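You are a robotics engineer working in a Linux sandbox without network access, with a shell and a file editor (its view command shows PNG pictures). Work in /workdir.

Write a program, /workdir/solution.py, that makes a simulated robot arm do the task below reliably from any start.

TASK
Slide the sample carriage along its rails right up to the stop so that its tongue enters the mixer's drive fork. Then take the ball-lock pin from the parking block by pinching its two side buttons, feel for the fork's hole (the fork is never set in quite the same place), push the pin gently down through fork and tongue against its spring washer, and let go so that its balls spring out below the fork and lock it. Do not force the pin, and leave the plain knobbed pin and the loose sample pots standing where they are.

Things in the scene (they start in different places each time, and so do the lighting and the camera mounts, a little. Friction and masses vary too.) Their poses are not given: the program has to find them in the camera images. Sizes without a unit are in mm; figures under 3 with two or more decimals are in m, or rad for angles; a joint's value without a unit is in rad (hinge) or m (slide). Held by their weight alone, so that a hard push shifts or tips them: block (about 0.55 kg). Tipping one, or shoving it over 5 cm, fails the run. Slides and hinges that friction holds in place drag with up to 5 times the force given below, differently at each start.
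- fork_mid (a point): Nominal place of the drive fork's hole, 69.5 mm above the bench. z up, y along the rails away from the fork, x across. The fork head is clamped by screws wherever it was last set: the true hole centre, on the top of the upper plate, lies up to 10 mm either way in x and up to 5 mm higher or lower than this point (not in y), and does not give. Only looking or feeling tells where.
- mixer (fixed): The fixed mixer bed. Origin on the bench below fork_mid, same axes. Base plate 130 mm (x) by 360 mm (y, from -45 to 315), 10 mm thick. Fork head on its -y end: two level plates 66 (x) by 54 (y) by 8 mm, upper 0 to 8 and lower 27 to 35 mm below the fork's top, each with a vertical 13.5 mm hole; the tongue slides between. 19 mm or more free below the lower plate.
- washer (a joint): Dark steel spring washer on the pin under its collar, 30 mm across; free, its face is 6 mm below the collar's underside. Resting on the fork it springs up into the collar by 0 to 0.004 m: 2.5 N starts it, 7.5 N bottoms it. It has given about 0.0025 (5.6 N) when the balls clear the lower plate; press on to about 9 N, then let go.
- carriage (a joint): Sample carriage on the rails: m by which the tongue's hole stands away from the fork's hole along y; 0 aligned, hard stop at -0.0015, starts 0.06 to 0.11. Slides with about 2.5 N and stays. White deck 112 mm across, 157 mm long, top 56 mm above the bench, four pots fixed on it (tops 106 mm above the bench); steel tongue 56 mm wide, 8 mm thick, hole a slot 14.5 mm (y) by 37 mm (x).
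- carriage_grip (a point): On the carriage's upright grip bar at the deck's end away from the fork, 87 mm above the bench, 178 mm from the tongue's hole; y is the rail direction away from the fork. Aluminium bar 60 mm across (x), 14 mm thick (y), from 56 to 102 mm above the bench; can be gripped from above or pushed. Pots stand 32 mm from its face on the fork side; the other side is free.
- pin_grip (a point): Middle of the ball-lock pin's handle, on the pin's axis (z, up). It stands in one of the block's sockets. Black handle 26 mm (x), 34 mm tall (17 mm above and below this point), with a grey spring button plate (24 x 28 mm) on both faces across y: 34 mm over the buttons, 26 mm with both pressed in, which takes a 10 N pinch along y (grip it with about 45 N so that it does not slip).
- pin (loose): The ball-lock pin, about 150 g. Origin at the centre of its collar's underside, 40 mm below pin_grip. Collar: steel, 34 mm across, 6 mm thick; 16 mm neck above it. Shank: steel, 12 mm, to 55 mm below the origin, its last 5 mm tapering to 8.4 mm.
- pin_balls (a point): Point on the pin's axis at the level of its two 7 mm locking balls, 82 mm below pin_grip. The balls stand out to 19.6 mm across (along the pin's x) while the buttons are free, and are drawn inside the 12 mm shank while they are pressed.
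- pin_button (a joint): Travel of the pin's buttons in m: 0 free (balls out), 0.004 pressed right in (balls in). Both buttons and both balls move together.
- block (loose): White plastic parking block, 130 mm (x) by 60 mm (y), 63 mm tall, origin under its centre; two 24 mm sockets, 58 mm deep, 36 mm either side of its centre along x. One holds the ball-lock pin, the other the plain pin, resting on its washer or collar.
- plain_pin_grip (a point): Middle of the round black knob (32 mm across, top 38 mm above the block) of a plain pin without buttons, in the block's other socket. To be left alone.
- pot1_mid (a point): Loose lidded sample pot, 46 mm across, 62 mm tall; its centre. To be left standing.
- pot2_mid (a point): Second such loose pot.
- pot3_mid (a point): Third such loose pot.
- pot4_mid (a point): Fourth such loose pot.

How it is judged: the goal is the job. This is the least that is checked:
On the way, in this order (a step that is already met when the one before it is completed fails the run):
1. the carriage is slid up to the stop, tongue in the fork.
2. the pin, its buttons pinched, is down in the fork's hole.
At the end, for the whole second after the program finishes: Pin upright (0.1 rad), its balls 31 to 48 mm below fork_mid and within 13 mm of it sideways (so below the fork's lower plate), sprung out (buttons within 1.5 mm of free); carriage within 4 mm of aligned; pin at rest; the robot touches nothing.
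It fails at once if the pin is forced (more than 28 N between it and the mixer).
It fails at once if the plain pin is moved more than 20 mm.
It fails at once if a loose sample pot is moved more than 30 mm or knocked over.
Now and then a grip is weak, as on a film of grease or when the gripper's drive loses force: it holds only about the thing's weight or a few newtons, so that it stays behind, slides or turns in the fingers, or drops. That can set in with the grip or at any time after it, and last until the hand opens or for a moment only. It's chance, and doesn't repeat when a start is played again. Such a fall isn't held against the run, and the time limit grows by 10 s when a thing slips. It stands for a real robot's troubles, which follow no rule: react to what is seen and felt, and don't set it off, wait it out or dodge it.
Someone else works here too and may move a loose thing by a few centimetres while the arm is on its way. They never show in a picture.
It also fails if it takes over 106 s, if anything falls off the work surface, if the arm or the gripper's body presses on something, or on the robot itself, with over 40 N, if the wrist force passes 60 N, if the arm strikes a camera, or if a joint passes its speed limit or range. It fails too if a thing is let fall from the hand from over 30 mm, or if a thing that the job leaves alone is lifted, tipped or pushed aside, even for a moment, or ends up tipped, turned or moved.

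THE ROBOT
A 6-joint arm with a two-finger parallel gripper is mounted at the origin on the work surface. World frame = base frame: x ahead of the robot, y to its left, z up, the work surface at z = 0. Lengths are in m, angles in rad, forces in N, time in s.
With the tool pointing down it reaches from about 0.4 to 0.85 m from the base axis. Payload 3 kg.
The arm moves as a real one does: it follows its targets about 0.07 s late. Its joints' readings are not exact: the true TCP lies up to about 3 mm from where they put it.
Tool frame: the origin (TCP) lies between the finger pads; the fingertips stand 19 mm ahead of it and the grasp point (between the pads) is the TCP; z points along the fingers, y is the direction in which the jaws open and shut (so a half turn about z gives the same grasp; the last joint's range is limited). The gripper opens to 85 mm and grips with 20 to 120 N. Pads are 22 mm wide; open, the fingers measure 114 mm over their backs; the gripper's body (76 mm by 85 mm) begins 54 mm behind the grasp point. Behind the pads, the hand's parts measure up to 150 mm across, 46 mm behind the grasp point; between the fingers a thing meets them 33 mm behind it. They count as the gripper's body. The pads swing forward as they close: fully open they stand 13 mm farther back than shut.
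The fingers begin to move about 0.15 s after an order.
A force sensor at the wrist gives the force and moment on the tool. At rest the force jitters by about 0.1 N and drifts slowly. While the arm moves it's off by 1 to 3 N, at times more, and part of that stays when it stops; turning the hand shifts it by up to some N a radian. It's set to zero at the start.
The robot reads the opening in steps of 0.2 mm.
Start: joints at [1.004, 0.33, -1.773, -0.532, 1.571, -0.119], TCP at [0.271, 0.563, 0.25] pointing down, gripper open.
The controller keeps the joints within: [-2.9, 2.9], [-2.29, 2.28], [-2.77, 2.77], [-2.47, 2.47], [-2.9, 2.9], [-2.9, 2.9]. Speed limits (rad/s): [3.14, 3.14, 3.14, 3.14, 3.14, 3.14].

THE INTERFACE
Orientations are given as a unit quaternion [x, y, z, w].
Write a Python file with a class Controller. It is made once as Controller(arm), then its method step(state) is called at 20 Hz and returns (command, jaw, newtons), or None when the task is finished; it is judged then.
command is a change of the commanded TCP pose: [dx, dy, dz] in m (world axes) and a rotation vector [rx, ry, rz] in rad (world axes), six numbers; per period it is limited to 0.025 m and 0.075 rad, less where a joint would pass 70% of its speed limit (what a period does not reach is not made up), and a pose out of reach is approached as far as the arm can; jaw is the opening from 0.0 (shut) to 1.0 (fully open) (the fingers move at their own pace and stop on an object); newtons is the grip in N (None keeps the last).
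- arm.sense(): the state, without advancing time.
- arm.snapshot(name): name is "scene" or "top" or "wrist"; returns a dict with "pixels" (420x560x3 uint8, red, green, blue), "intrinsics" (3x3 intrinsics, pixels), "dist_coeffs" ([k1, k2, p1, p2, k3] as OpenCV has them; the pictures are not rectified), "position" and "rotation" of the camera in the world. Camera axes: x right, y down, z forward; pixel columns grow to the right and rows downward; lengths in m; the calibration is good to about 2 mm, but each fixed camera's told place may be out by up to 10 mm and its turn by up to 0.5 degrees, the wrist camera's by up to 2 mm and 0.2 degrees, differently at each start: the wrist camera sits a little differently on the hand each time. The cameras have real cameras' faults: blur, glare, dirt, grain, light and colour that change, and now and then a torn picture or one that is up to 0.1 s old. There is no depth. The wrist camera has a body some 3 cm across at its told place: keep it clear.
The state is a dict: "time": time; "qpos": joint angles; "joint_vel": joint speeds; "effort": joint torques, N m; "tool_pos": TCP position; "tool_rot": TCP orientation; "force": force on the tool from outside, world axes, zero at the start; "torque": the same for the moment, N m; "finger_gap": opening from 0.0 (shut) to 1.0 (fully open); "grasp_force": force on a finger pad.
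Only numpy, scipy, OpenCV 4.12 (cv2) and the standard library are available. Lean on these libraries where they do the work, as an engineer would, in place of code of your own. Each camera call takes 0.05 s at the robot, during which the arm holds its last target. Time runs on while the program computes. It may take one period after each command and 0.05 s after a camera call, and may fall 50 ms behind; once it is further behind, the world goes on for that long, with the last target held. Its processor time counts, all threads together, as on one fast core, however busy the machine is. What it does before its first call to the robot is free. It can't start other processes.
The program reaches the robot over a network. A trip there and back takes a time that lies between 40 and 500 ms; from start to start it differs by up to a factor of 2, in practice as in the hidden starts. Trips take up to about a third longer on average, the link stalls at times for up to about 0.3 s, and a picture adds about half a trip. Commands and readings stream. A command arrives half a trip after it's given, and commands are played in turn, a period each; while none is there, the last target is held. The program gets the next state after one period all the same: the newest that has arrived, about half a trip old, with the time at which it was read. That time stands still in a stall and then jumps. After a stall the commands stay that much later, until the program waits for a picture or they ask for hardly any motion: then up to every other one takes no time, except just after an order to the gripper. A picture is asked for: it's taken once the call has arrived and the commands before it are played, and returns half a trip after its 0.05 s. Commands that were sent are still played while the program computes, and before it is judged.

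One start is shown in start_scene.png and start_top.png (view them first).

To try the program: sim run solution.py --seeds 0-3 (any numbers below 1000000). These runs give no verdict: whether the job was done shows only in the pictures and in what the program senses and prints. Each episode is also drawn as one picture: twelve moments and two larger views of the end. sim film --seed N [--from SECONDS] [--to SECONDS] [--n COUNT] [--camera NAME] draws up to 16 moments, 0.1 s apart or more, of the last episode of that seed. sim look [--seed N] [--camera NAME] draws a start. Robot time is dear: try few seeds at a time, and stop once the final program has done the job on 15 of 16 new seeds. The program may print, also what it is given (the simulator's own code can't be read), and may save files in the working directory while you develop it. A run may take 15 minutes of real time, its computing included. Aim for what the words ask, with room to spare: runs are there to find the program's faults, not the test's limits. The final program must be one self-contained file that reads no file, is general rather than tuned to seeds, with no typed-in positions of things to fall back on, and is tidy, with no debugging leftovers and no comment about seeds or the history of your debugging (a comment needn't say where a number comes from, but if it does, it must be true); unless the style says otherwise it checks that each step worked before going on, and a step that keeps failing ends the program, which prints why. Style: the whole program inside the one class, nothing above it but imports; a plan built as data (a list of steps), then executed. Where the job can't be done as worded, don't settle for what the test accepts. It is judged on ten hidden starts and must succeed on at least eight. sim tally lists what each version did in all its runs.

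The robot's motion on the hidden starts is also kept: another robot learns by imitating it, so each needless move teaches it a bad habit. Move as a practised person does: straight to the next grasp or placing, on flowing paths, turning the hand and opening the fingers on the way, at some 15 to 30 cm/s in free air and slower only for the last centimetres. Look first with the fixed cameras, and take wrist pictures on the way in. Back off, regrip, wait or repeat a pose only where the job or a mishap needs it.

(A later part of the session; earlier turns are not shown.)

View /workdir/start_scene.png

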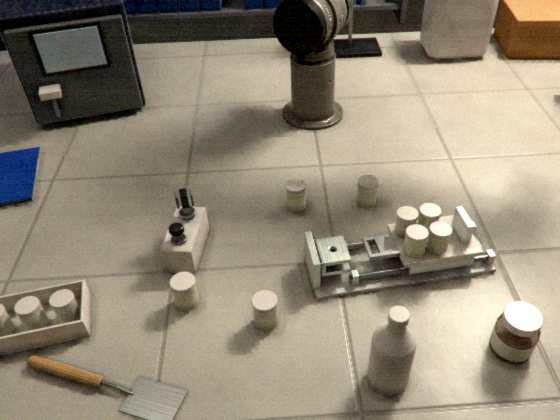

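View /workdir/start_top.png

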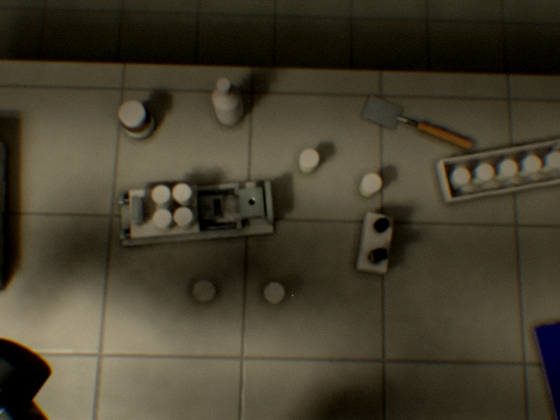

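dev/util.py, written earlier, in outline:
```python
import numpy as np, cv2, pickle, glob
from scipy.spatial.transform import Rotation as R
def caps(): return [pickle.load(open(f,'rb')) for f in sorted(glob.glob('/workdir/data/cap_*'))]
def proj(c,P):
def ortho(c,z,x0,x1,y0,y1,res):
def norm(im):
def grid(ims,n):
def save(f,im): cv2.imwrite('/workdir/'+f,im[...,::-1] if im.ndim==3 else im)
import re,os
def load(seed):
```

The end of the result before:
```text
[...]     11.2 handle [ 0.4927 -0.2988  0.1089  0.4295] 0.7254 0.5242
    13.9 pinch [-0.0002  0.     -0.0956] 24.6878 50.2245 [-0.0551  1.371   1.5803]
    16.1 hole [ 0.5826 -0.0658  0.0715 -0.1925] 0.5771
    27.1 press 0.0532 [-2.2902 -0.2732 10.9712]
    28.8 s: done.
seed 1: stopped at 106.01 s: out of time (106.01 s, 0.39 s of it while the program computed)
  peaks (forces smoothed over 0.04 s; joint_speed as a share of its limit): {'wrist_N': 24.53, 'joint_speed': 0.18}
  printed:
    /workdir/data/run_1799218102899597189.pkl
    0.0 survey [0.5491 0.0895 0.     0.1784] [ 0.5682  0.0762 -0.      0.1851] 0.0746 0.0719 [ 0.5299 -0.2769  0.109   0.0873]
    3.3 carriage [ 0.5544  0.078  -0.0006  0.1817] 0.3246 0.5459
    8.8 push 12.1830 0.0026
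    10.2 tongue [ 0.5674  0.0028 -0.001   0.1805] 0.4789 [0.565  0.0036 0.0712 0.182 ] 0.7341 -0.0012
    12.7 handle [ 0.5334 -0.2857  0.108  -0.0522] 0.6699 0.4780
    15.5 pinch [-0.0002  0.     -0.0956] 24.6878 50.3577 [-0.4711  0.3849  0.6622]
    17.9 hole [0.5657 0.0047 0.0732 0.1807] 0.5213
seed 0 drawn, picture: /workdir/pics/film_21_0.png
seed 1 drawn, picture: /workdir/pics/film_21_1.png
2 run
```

```bash
cd /workdir/dev; python3 -c "
from util import *
trace(0,['pinch','carry'],2); trace(0,['sight h','feel','press','let'],3)
print(); trace(1,['feel','press'],4,0,28)
save('m.png',grid([p['pixels'] for s in (0,1) for p in load(s)[1][3:]],4))
"
```

View /workdir/m.png

```text
11.17 pinch z168.9 [-1.98  2.35  1.57] [ 1.02 -1.42 -0.33] [-0.08 -0.06 -0.02] 62 62.0 0.0
11.56 pinch z167.4 [-0.44 -0.16  2.04] [ 1.83 -1.40  0.00] [-0.05 -0.07 -0.02] 62 62.0 0.0
11.67 pinch z162.6 [-0.09 -1.41  6.78] [ 1.86 -1.47  0.10] [-0.05 -0.07 -0.02] 62 62.0 0.0
11.77 pinch z155.3 [ 0.17 -3.08 13.38] [ 1.85 -1.79  0.32] [-0.04 -0.07 -0.02] 62 62.0 0.0
11.85 pinch z149.6 [ 0.82 -4.75 17.89] [ 1.47 -1.78  0.38] [-0.04 -0.07 -0.01] 62 62.0 0.0
11.94 pinch z147.3 [ 2.35 -6.46 18.10] [ 3.32 -1.90  0.48] [-0.05 -0.08 -0.02] 62 62.0 0.0
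12.05 pinch z146.9 [ 1.45 -5.79 10.84] [ 1.86 -0.72 -1.39] [-0.03 -0.06 -0.01] 62 62.0 0.0
12.16 pinch z146.4 [ 0.65 -5.15  5.76] [ 2.05 -0.94 -0.94] [-0.03 -0.06 -0.02] 62 62.0 0.0
12.25 pinch z143.3 [-0.18 -4.47  6.42] [ 1.75 -0.32 -0.12] [-0.02 -0.05 -0.02] 62 62.0 0.0
12.37 pinch z136.4 [-0.48 -3.15 12.10] [ 1.74 -0.63 -0.22] [-0.03 -0.05 -0.02] 62 62.0 0.0
12.46 pinch z127.6 [-0.26 -2.02 19.48] [ 1.12 -0.62  0.73] [-0.04 -0.05 -0.02] 62 62.0 0.0
12.57 pinch z120.0 [ 0.08 -0.91 22.47] [1.58 0.56 0.38] [-0.03 -0.06 -0.02] 62 62.0 0.0
12.65 pinch z114.3 [ 0.16 -0.47 22.15] [ 1.82 -0.67  0.60] [-0.02 -0.07 -0.01] 62 62.0 0.0
12.76 pinch z110.8 [ 0.09 -0.08 16.12] [ 1.19 -0.95  0.22] [-0.03 -0.06 -0.02] 62 62.0 0.0
12.87 pinch z109.2 [0.04 0.11 9.61] [ 1.33 -1.02 -0.24] [-0.02 -0.05 -0.02] 62 62.0 0.0
12.97 pinch z108.9 [0.05 0.17 4.74] [ 2.23 -1.21  0.55] [-0.03 -0.06 -0.02] 62 62.0 0.0
13.07 pinch z108.9 [0.07 0.18 1.77] [ 2.16 -0.65 -0.13] [-0.03 -0.06 -0.02] 62 62.0 0.0
13.16 pinch z108.9 [0.09 0.18 0.70] [ 1.88 -0.99  0.09] [-0.03 -0.05 -0.02] 62 62.0 0.0
13.24 pinch z108.9 [0.12 0.16 0.55] [ 1.72 -0.94  0.04] [-0.03 -0.05 -0.01] 0 62.0 0.0
13.37 pinch z108.9 [0.13 0.16 0.56] [ 1.65 -0.94  0.08] [-0.04 -0.05 -0.02] 0 62.0 0.0
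13.45 pinch z108.9 [0.13 0.16 0.56] [ 1.61 -0.97  0.12] [-0.03 -0.06 -0.01] 0 62.0 0.0
13.56 pinch z108.9 [0.13 0.16 0.56] [ 1.65 -1.09  0.11] [-0.03 -0.06 -0.01] 0 62.0 0.0
13.66 pinch z108.9 [0.13 0.16 0.56] [ 1.81 -1.07 -0.00] [-0.04 -0.06 -0.02] 0 51.3 0.0
13.77 pinch z108.9 [0.13 0.16 0.56] [ 1.67 -0.98  0.05] [-0.03 -0.05 -0.02] 0 35.2 0.0
13.87 carry z109.0 [0.14 0.15 0.49] [ 1.45 -0.78  2.81] [ 0.04 -0.02 -0.01] 0 24.7 50.2
13.97 carry z110.6 [ 0.14  0.15 -1.05] [ 1.41 -0.80  2.70] [ 0.02 -0.02 -0.01] 0 24.7 50.2
14.07 carry z115.6 [ 0.14  0.15 -6.05] [ 1.47 -0.71  2.67] [ 0.03 -0.02 -0.01] 0 24.7 50.2
14.17 carry z124.1 [  0.14   0.15 -14.59] [ 1.46 -0.63  2.71] [ 0.03 -0.02 -0.01] 0 24.7 50.2
14.27 carry z135.2 [  0.14   0.15 -25.39] [ 1.81 -1.49  1.86] [ 0.03 -0.04 -0.01] 0 24.7 50.1
14.37 carry z149.2 [ -1.33   1.32 -35.70] [ 1.42 -1.05 -2.05] [-0.04 -0.05 -0.01] 0 24.7 49.8
14.45 carry z166.0 [ -2.59   2.33 -45.98] [ 1.39 -0.28 -2.52] [ 0.01 -0.04 -0.02] 0 24.7 49.8
14.57 carry z183.1 [ -2.89   1.23 -49.50] [ 2.01 -1.68 -1.32] [-0.04 -0.06 -0.02] 0 24.7 49.8
14.66 carry z196.0 [ -5.27  -5.25 -49.25] [ 0.78 -1.30 -1.80] [-0.04 -0.06 -0.01] 0 24.7 49.8
14.77 carry z201.8 [-10.92 -20.49 -36.96] [ 1.70 -0.35  0.28] [-0.03 -0.07 -0.02] 0 24.7 49.8
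14.86 carry z202.4 [-18.44 -40.67 -22.36] [ 0.38 -2.27 -2.15] [-0.10 -0.04 -0.01] 0 24.7 49.8
14.96 carry z201.7 [-24.48 -56.89  -9.28] [ 0.64 -2.62  0.39] [-0.12 -0.03 -0.02] 0 24.7 49.8
15.07 carry z200.9 [-26.10 -63.78  -1.75] [ 0.85 -0.97  0.21] [-0.09 -0.02 -0.00] 0 24.7 49.8
15.15 carry z200.1 [-26.25 -70.57   2.22] [ 0.76 -0.13 -0.28] [-0.08 -0.08 -0.01] 0 24.7 49.8
15.27 carry z199.4 [-25.22 -66.48   1.60] [ 2.19 -1.12 -1.93] [-0.05 -0.07 -0.02] 0 24.7 49.8
15.35 carry z198.6 [-27.22 -70.01   1.14] [ 2.90 -2.65 -3.07] [-0.06 -0.08 -0.01] 0 24.7 49.8
15.47 carry z197.8 [-26.10 -65.92   1.98] [ 2.36 -1.87 -1.20] [-0.07 -0.09 -0.02] 0 24.7 49.8
15.56 carry z197.1 [-27.44 -66.28   2.92] [ 2.91 -3.73 -0.00] [-0.08 -0.15 -0.03] 0 24.7 49.8
15.65 carry z196.5 [-27.37 -60.74   1.30] [ 3.62 -4.42 -2.29] [-0.08 -0.05 -0.02] 0 24.7 49.8
15.73 carry z196.3 [-22.87 -49.16   1.11] [ 4.78 -1.66 -0.48] [-0.08 -0.09 -0.03] 0 24.7 49.8
15.87 carry z196.2 [-11.81 -21.80   0.92] [ 3.99 -0.61 -2.45] [-0.02 -0.11 -0.02] 0 24.7 49.8
16.02 sight z196.2 [-3.90 -2.59  0.96] [ 2.26 -2.24 -1.34] [-0.01 -0.11 -0.02] 0 24.7 49.8
16.40 feel  z195.9 [-0.21  0.53  1.09] [ 1.96 -2.91 -1.21] [-0.09 -0.07 -0.03] 0 24.7 49.8
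16.58 feel  z192.3 [-0.20  0.20  4.66] [ 2.37 -2.65 -1.32] [-0.09 -0.08 -0.03] 0 24.7 49.8
16.75 feel  z184.9 [-0.83 -0.26 11.02] [ 2.18 -2.50 -0.88] [-0.09 -0.08 -0.04] 0 24.7 49.8
16.89 feel  z178.8 [-0.19 -0.71 13.62] [ 3.23 -2.99 -1.01] [-0.09 -0.08 -0.04] 0 24.7 49.8
17.05 feel  z174.3 [ 1.57 -0.50 11.76] [ 2.90 -3.20 -0.94] [-0.08 -0.08 -0.04] 0 24.7 49.8
17.18 feel  z171.6 [0.95 0.17 8.25] [ 1.97 -2.31 -1.40] [-0.08 -0.08 -0.03] 0 24.7 49.8
17.35 feel  z171.1 [0.51 0.35 3.52] [ 2.36 -2.85 -1.84] [-0.10 -0.08 -0.03] 0 24.7 49.8
17.49 feel  z171.1 [0.31 0.40 1.11] [ 2.44 -2.81 -1.79] [-0.10 -0.08 -0.04] 0 24.7 49.8
17.64 feel  z170.3 [0.25 0.41 1.44] [ 2.38 -2.86 -1.58] [-0.10 -0.08 -0.03] 0 24.7 49.8
17.80 feel  z169.7 [0.21 0.42 2.00] [ 2.25 -2.67 -1.52] [-0.09 -0.07 -0.03] 0 24.7 49.8
17.95 feel  z168.9 [0.18 0.43 1.77] [ 2.33 -2.19 -1.15] [-0.10 -0.08 -0.03] 0 24.7 49.8
18.10 feel  z168.2 [0.15 0.44 2.00] [ 2.55 -2.77 -1.17] [-0.09 -0.09 -0.03] 0 24.7 49.8
18.25 feel  z167.4 [0.11 0.18 1.95] [ 1.96 -3.07 -1.45] [-0.09 -0.08 -0.04] 0 24.7 49.8
18.38 feel  z166.7 [0.08 0.19 2.00] [ 2.48 -2.73 -1.11] [-0.09 -0.09 -0.03] 0 24.7 49.8
18.55 feel  z165.9 [0.10 0.18 1.99] [ 2.32 -2.69 -1.01] [-0.09 -0.09 -0.04] 0 24.7 49.8
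18.70 feel  z165.2 [0.09 0.18 2.00] [ 2.56 -2.74 -1.27] [-0.09 -0.08 -0.03] 0 24.7 49.8
18.84 feel  z164.3 [0.09 0.18 2.00] [ 2.16 -2.35 -1.55] [-0.10 -0.08 -0.03] 0 24.7 49.8
18.99 feel  z163.7 [0.09 0.18 2.00] [ 2.48 -3.00 -1.40] [-0.09 -0.08 -0.04] 0 24.7 49.8
19.14 feel  z162.8 [0.10 0.18 2.00] [ 2.30 -2.90 -1.28] [-0.09 -0.08 -0.04] 0 24.7 49.8
19.29 feel  z162.2 [0.10 0.18 2.00] [ 2.27 -2.72 -1.37] [-0.08 -0.07 -0.03] 0 24.7 49.8
19.43 feel  z161.4 [0.10 0.18 2.00] [ 2.41 -2.55 -1.52] [-0.09 -0.08 -0.03] 0 24.7 49.8
19.60 feel  z160.6 [0.10 0.18 2.00] [ 2.74 -2.41 -1.37] [-0.08 -0.08 -0.03] 0 24.7 49.8
19.74 feel  z159.9 [0.10 0.18 1.96] [ 2.20 -2.64 -1.10] [-0.08 -0.08 -0.04] 0 24.7 49.8
19.88 feel  z159.1 [0.09 0.18 2.00] [ 2.20 -2.68 -1.35] [-0.08 -0.07 -0.04] 0 24.7 49.8
20.05 feel  z158.3 [0.10 0.18 2.00] [ 2.28 -2.76 -1.56] [-0.08 -0.08 -0.02] 0 24.7 49.8
20.20 feel  z157.5 [0.09 0.18 2.00] [ 2.48 -2.70 -1.06] [-0.08 -0.08 -0.03] 0 24.7 49.8
20.34 press z156.2 [0.09 0.18 2.55] [ 2.54 -2.81 -1.30] [-0.08 -0.08 -0.03] 0 24.7 49.8
20.50 press z154.4 [0.10 0.18 3.61] [ 2.48 -2.82 -1.27] [-0.10 -0.08 -0.03] 0 24.7 49.8
20.64 press z152.6 [0.10 0.18 3.97] [ 2.69 -3.01 -1.48] [-0.08 -0.09 -0.02] 0 24.7 49.8
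20.79 press z150.8 [0.09 0.18 3.93] [ 2.31 -2.88 -1.23] [-0.09 -0.09 -0.03] 0 24.7 49.8
20.93 press z149.0 [0.09 0.18 4.13] [ 2.03 -2.88 -1.75] [-0.09 -0.08 -0.03] 0 24.7 49.8
21.08 press z147.2 [0.09 0.18 4.04] [ 2.63 -3.00 -1.24] [-0.09 -0.08 -0.03] 0 24.7 49.8
21.25 press z145.4 [0.10 0.18 3.84] [ 2.89 -2.65 -1.04] [-0.08 -0.08 -0.03] 0 24.7 49.8
21.38 press z143.6 [0.09 0.18 4.04] [ 2.22 -2.40 -1.33] [-0.09 -0.09 -0.03] 0 24.7 49.8
21.54 press z141.8 [0.11 0.17 4.06] [ 1.96 -2.85 -0.98] [-0.20 -0.06 -0.03] 0 24.7 49.8
21.70 press z140.0 [0.10 0.17 3.95] [ 2.06 -3.40 -1.20] [-0.26 -0.04 -0.03] 0 24.7 49.8
21.85 press z138.2 [0.10 0.17 3.95] [ 2.87 -3.31 -0.50] [-0.28 -0.04 -0.03] 0 24.7 49.8
21.97 press z136.4 [0.10 0.17 4.35] [ 2.03 -3.15 -0.85] [-0.29 -0.03 -0.02] 0 24.7 49.8
22.15 press z134.6 [0.10 0.16 3.95] [ 2.22 -3.35 -1.40] [-0.30 -0.04 -0.03] 0 24.7 49.8
22.15 press z132.8 [0.10 0.16 5.75] [ 2.22 -3.35 -1.40] [-0.30 -0.04 -0.03] 0 24.7 49.8
22.45 press z131.0 [0.07 0.17 5.31] [ 2.22 -3.29 -1.12] [-0.30 -0.01 -0.03] 0 24.7 49.8
22.60 press z129.4 [0.45 0.08 6.00] [ 2.59 -3.41  0.12] [-0.28 -0.14 -0.03] 0 24.7 49.8
22.75 press z127.6 [-0.01  0.19  5.51] [ 2.21 -3.39 -0.97] [-0.31 -0.04 -0.04] 0 24.7 49.8
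22.89 press z125.8 [0.04 0.18 5.67] [ 2.58 -2.84 -0.99] [-0.30 -0.04 -0.03] 0 24.7 49.8
23.05 press z124.0 [0.07 0.17 5.80] [ 1.78 -3.80 -0.47] [-0.31 -0.04 -0.03] 0 24.7 49.8
23.20 press z122.2 [0.08 0.17 5.83] [ 1.66 -3.25 -1.04] [-0.30 -0.03 -0.04] 0 24.7 49.8
23.35 press z121.0 [0.09 0.17 5.21] [ 2.45 -3.25 -1.04] [-0.30 -0.05 -0.03] 0 24.7 49.8
23.50 press z121.0 [0.09 0.17 3.41] [ 2.21 -2.92 -1.24] [-0.30 -0.05 -0.03] 0 24.7 49.8
23.62 press z121.0 [0.09 0.17 1.91] [ 2.69 -3.58 -1.05] [-0.31 -0.05 -0.03] 0 24.7 49.8
23.78 press z120.4 [0.07 0.17 1.13] [ 2.55 -3.51 -0.91] [-0.32 -0.07 -0.03] 0 24.7 49.8
23.95 press z120.0 [0.08 0.17 1.50] [ 2.35 -3.59 -1.13] [-0.31 -0.04 -0.03] 0 24.7 49.8
24.06 press z119.9 [0.22 0.14 1.50] [ 2.05 -3.37 -1.40] [-0.29 -0.00 -0.03] 0 24.7 49.8
24.06 press z119.9 [0.22 0.14 1.50] [ 2.05 -3.37 -1.40] [-0.29 -0.00 -0.03] 0 24.7 49.8
24.40 press z119.3 [0.31 0.11 1.48] [ 2.40 -3.53 -1.14] [-0.28 -0.04 -0.04] 0 24.7 49.8
24.53 press z118.8 [-0.18  0.23  1.50] [ 3.18 -3.77 -0.97] [-0.38 -0.30 -0.03] 0 24.7 49.8
24.70 press z118.6 [0.02 0.18 1.37] [ 2.12 -3.46 -1.14] [-0.32 -0.09 -0.03] 0 24.7 49.8
24.85 press z118.0 [0.08 0.17 1.46] [ 2.20 -3.46 -1.17] [-0.30 -0.05 -0.03] 0 24.7 49.8
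24.98 press z117.7 [0.15 0.15 1.50] [ 1.98 -3.52 -1.02] [-0.29 -0.02 -0.03] 0 24.7 49.8
25.15 press z117.2 [0.31 0.14 1.50] [ 1.94 -3.93 -1.11] [-0.35 -0.00 -0.03] 0 24.7 49.8
25.30 press z116.7 [-0.09  0.20  1.31] [ 2.52 -3.87  1.36] [-0.37 -0.10 -0.04] 0 24.7 50.0
25.45 press z116.3 [0.06 0.17 1.50] [ 1.67 -3.47  1.93] [-0.31  0.12 -0.03] 0 24.7 50.0
25.57 press z115.9 [0.14 0.15 1.50] [ 1.70 -3.56  2.42] [-0.31  0.13 -0.02] 0 24.7 50.1
25.75 press z115.5 [0.24 0.13 1.50] [ 1.35 -3.38  3.31] [-0.29  0.15 -0.03] 0 24.7 50.1
25.90 press z115.2 [0.32 0.11 1.50] [ 1.35 -3.21  3.43] [-0.28  0.19 -0.04] 0 24.7 50.2
26.03 press z114.9 [0.39 0.09 1.50] [ 1.40 -3.40  4.05] [-0.25  0.19 -0.03] 0 24.7 50.2
26.19 press z114.3 [0.13 0.15 1.47] [ 3.08 -3.91  4.20] [-0.38 -0.24 -0.03] 0 24.7 50.3
26.35 press z114.0 [0.13 0.15 1.50] [ 3.13 -3.97  4.79] [-0.37 -0.19 -0.03] 0 24.7 50.3
26.50 press z113.5 [0.19 0.14 1.50] [ 1.79 -3.52  5.53] [-0.31  0.06 -0.03] 0 24.7 50.4
26.65 press z113.2 [0.24 0.13 1.50] [ 0.75 -3.28  5.79] [-0.26  0.29 -0.04] 0 24.7 50.4
26.77 press z112.9 [0.33 0.10 1.50] [ 0.58 -3.36  5.96] [-0.26  0.30 -0.03] 0 24.7 50.4
26.92 press z112.6 [0.41 0.09 1.50] [ 0.68 -3.22  6.33] [-0.24  0.32 -0.04] 0 24.7 50.5
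26.92 press z112.6 [0.41 0.09 1.50] [ 0.68 -3.22  6.33] [-0.24  0.32 -0.04] 0 24.7 50.5
27.24 let g z112.6 [0.65 0.03 1.30] [-0.23 -2.76  9.90] [-0.17  0.51 -0.04] 50 24.7 50.8
27.39 let g z112.6 [0.70 0.02 1.29] [-0.18 -2.80 10.06] [-0.16  0.51 -0.04] 50 24.7 50.8
27.54 let g z112.6 [0.21 0.13 0.83] [ 2.78 -2.73 -0.57] [-0.09 -0.07 -0.04] 50 36.7 0.0
27.69 let g z112.6 [-0.12  0.21  0.55] [ 2.45 -2.59 -0.09] [-0.09 -0.08 -0.03] 50 50.0 0.0
27.85 let g z112.7 [-0.24  0.24 -0.01] [ 1.93 -2.56 -0.14] [-0.07 -0.07 -0.03] 50 50.0 0.0
28.00 let g z118.0 [-0.31  0.26 -5.57] [ 2.33 -2.49  0.06] [-0.08 -0.07 -0.03] 50 50.0 0.0
28.14 let g z135.2 [ -0.31   0.26 -22.77] [ 2.33 -2.44 -0.03] [-0.09 -0.08 -0.03] 50 50.0 0.0
28.30 let g z156.8 [ -2.13   0.70 -41.48] [ 1.98 -2.06 -0.55] [-0.09 -0.10 -0.03] 50 50.0 0.0
28.42 let g z170.2 [ -3.77   1.10 -42.70] [ 0.73 -3.15  0.70] [-0.09 -0.08 -0.03] 50 50.0 0.0
28.42 let g z172.6 [ -3.77   1.10 -45.15] [ 0.73 -3.15  0.70] [-0.09 -0.08 -0.03] 50 50.0 0.0
28.75 let g z172.6 [ -2.01   0.67 -13.03] [ 1.88 -2.72  0.22] [-0.08 -0.08 -0.03] 50 50.0 0.0

18.36 feel  z196.0 [-0.24  0.35  2.65] [-1.77 -0.39 -1.55] [ 0.00  0.01 -0.00] 0 24.7 49.9
18.56 feel  z186.8 [-0.29 -0.37 11.47] [-2.13 -0.56 -1.38] [-0.00  0.02 -0.01] 0 24.7 50.0
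18.74 feel  z179.1 [ 1.87 -0.95 16.89] [-2.33 -0.62 -1.03] [ 0.00  0.03 -0.01] 0 24.7 50.0
18.94 feel  z174.0 [ 1.58 -0.47 11.56] [-1.78 -0.55 -1.71] [ 0.01  0.02 -0.01] 0 24.7 49.9
19.15 feel  z172.8 [0.68 0.22 4.88] [-1.86 -0.97 -2.42] [ 0.00  0.01 -0.01] 0 24.7 49.9
19.36 feel  z172.8 [0.30 0.30 1.01] [-1.57 -0.24 -1.88] [-0.01  0.02 -0.01] 0 24.7 49.9
19.54 feel  z171.4 [0.22 0.31 2.00] [-1.61 -0.56 -1.60] [-0.01  0.01 -0.01] 0 24.7 49.9
19.75 feel  z170.8 [0.21 0.31 2.00] [-1.79 -0.79 -1.48] [-0.01  0.02 -0.00] 0 24.7 50.0
19.96 feel  z169.9 [0.13 0.32 2.00] [-1.77 -0.33 -1.51] [ 0.00  0.02 -0.01] 0 24.7 49.9
20.14 feel  z168.8 [0.12 0.32 2.00] [-1.87 -0.23 -1.53] [ 0.00  0.01 -0.01] 0 24.7 49.9
20.36 feel  z168.1 [0.13 0.32 2.00] [-1.93 -0.13 -1.60] [ 0.00  0.01 -0.01] 0 24.7 49.9
20.55 feel  z167.0 [0.11 0.32 2.00] [-1.68 -0.38 -1.56] [ 0.00  0.00 -0.01] 0 24.7 49.9
20.75 feel  z166.2 [0.12 0.32 2.00] [-1.81 -0.44 -1.58] [-0.00  0.00 -0.00] 0 24.7 49.9
20.96 feel  z165.3 [0.12 0.32 2.00] [-1.83 -0.33 -1.66] [ 0.00  0.01 -0.00] 0 24.7 49.9
21.14 feel  z164.4 [0.12 0.32 2.00] [-1.76 -0.39 -1.80] [-0.00  0.01 -0.02] 0 24.7 49.9
21.35 feel  z163.5 [0.12 0.32 2.00] [-1.86 -0.19 -1.57] [ 0.01  0.01 -0.01] 0 24.7 49.9
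21.55 feel  z162.5 [0.12 0.32 2.00] [-1.83  0.01 -1.36] [ 0.01  0.01 -0.00] 0 24.7 49.9
21.75 feel  z161.6 [0.11 0.14 2.00] [-1.69 -0.56 -1.41] [-0.02  0.01 -0.00] 0 24.7 50.0
21.96 feel  z160.7 [0.12 0.10 2.00] [-1.67 -0.83 -1.40] [-0.16 -0.02 -0.01] 0 24.7 50.0
22.13 feel  z159.9 [0.12 0.09 2.00] [-1.31 -1.05 -1.46] [-0.26 -0.05 -0.02] 0 24.7 50.0
22.35 feel  z158.9 [0.11 0.09 2.00] [-1.55 -1.63 -0.95] [-0.31 -0.05 -0.01] 0 24.7 50.0
22.56 press z156.5 [0.11 0.09 3.51] [-1.18 -1.57 -1.01] [-0.35 -0.06 -0.01] 0 24.7 50.0
22.76 press z154.1 [0.11 0.09 4.28] [-1.37 -1.83 -0.75] [-0.40 -0.06 -0.01] 0 24.7 50.0
22.94 press z151.7 [0.09 0.06 4.44] [-1.29 -1.40 -0.69] [-0.40 -0.07 -0.00] 0 24.7 50.0
23.15 press z149.3 [0.09 0.04 4.34] [-1.53 -1.89 -1.19] [-0.40 -0.07 -0.00] 0 24.7 50.0
23.35 press z146.9 [0.09 0.02 4.34] [-1.93 -1.99 -0.92] [-0.40 -0.07 -0.01] 0 24.7 50.0
23.52 press z144.5 [0.09 0.01 4.74] [-1.14 -1.84 -1.38] [-0.40 -0.07 -0.00] 0 24.7 50.0
23.74 press z142.1 [ 0.20 -0.13  4.58] [-1.42 -3.27  0.21] [-0.71 -0.10 -0.01] 0 24.7 50.1
23.96 press z139.7 [ 0.16 -0.17  4.33] [-0.44 -5.49 -0.19] [-1.48 -0.26 -0.01] 0 24.7 50.1
24.16 press z137.3 [ 0.22 -0.19  4.39] [-0.94 -6.61  0.53] [-1.68 -0.29 -0.01] 0 24.7 50.1
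24.35 press z134.9 [ 0.25 -0.20  4.53] [-0.51 -7.69  0.54] [-1.80 -0.31 -0.02] 0 24.7 50.1
24.55 press z132.5 [ 0.27 -0.21  4.55] [-0.27 -7.41  0.19] [-1.87 -0.34 -0.01] 0 24.7 50.1
24.74 press z130.1 [ 0.29 -0.22  4.68] [-0.01 -7.32  0.24] [-1.91 -0.33 -0.01] 0 24.7 50.1
24.96 press z127.7 [ 0.31 -0.22  4.50] [ 0.00 -8.02  0.27] [-1.98 -0.35 -0.02] 0 24.7 50.2
25.16 press z125.3 [ 0.33 -0.23  4.52] [ 0.12 -8.18  0.82] [-2.04 -0.37 -0.02] 0 24.7 50.2
25.34 press z122.9 [ 0.35 -0.24  4.74] [-0.23 -8.55  0.80] [-2.11 -0.37 -0.02] 0 24.7 50.2
25.53 press z122.3 [ 0.37 -0.25  3.07] [ 0.02 -9.13  0.47] [-2.17 -0.38 -0.02] 0 24.7 50.2
25.76 press z121.9 [ 0.37 -0.25  1.29] [ 0.13 -9.33  0.92] [-2.25 -0.42 -0.02] 0 24.7 50.2
25.96 press z121.7 [ 0.39 -0.26  1.51] [-0.08 -9.14  0.35] [-2.23 -0.35 -0.01] 0 24.7 50.1
26.15 press z121.2 [ 0.53 -0.27  1.50] [-0.33 -9.05  0.51] [-2.15 -0.30 -0.03] 0 24.7 50.1
26.32 press z121.1 [ 0.55 -0.27  1.50] [-0.35 -8.85  0.92] [-2.14 -0.28 -0.02] 0 24.7 50.2
26.55 press z120.8 [ 0.65 -0.28  1.50] [-0.91 -8.92  0.99] [-2.10 -0.19 -0.02] 0 24.7 50.1
26.76 press z120.5 [ 0.72 -0.29  1.50] [-1.15 -8.73  0.98] [-2.06 -0.14 -0.02] 0 24.7 50.1
26.96 press z120.3 [ 0.76 -0.29  1.50] [-1.21 -8.67  1.09] [-2.05 -0.12 -0.02] 0 24.7 50.1
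27.16 press z120.0 [ 0.46 -0.26  1.51] [ 0.79 -9.30 -0.01] [-2.21 -0.56 -0.02] 0 24.7 50.1
27.35 press z119.7 [ 0.45 -0.26  1.46] [-0.07 -9.64  1.19] [-2.26 -0.41 -0.02] 0 24.7 50.2
27.56 press z119.4 [ 0.47 -0.27  1.50] [-0.00 -9.56  0.74] [-2.26 -0.38 -0.03] 0 24.7 50.2
27.76 press z119.0 [ 0.56 -0.28  1.50] [-0.61 -9.44  1.31] [-2.22 -0.29 -0.01] 0 24.7 50.2
27.96 press z118.7 [ 0.64 -0.28  1.50] [-0.60 -9.07  1.16] [-2.17 -0.26 -0.01] 0 24.7 50.1
```

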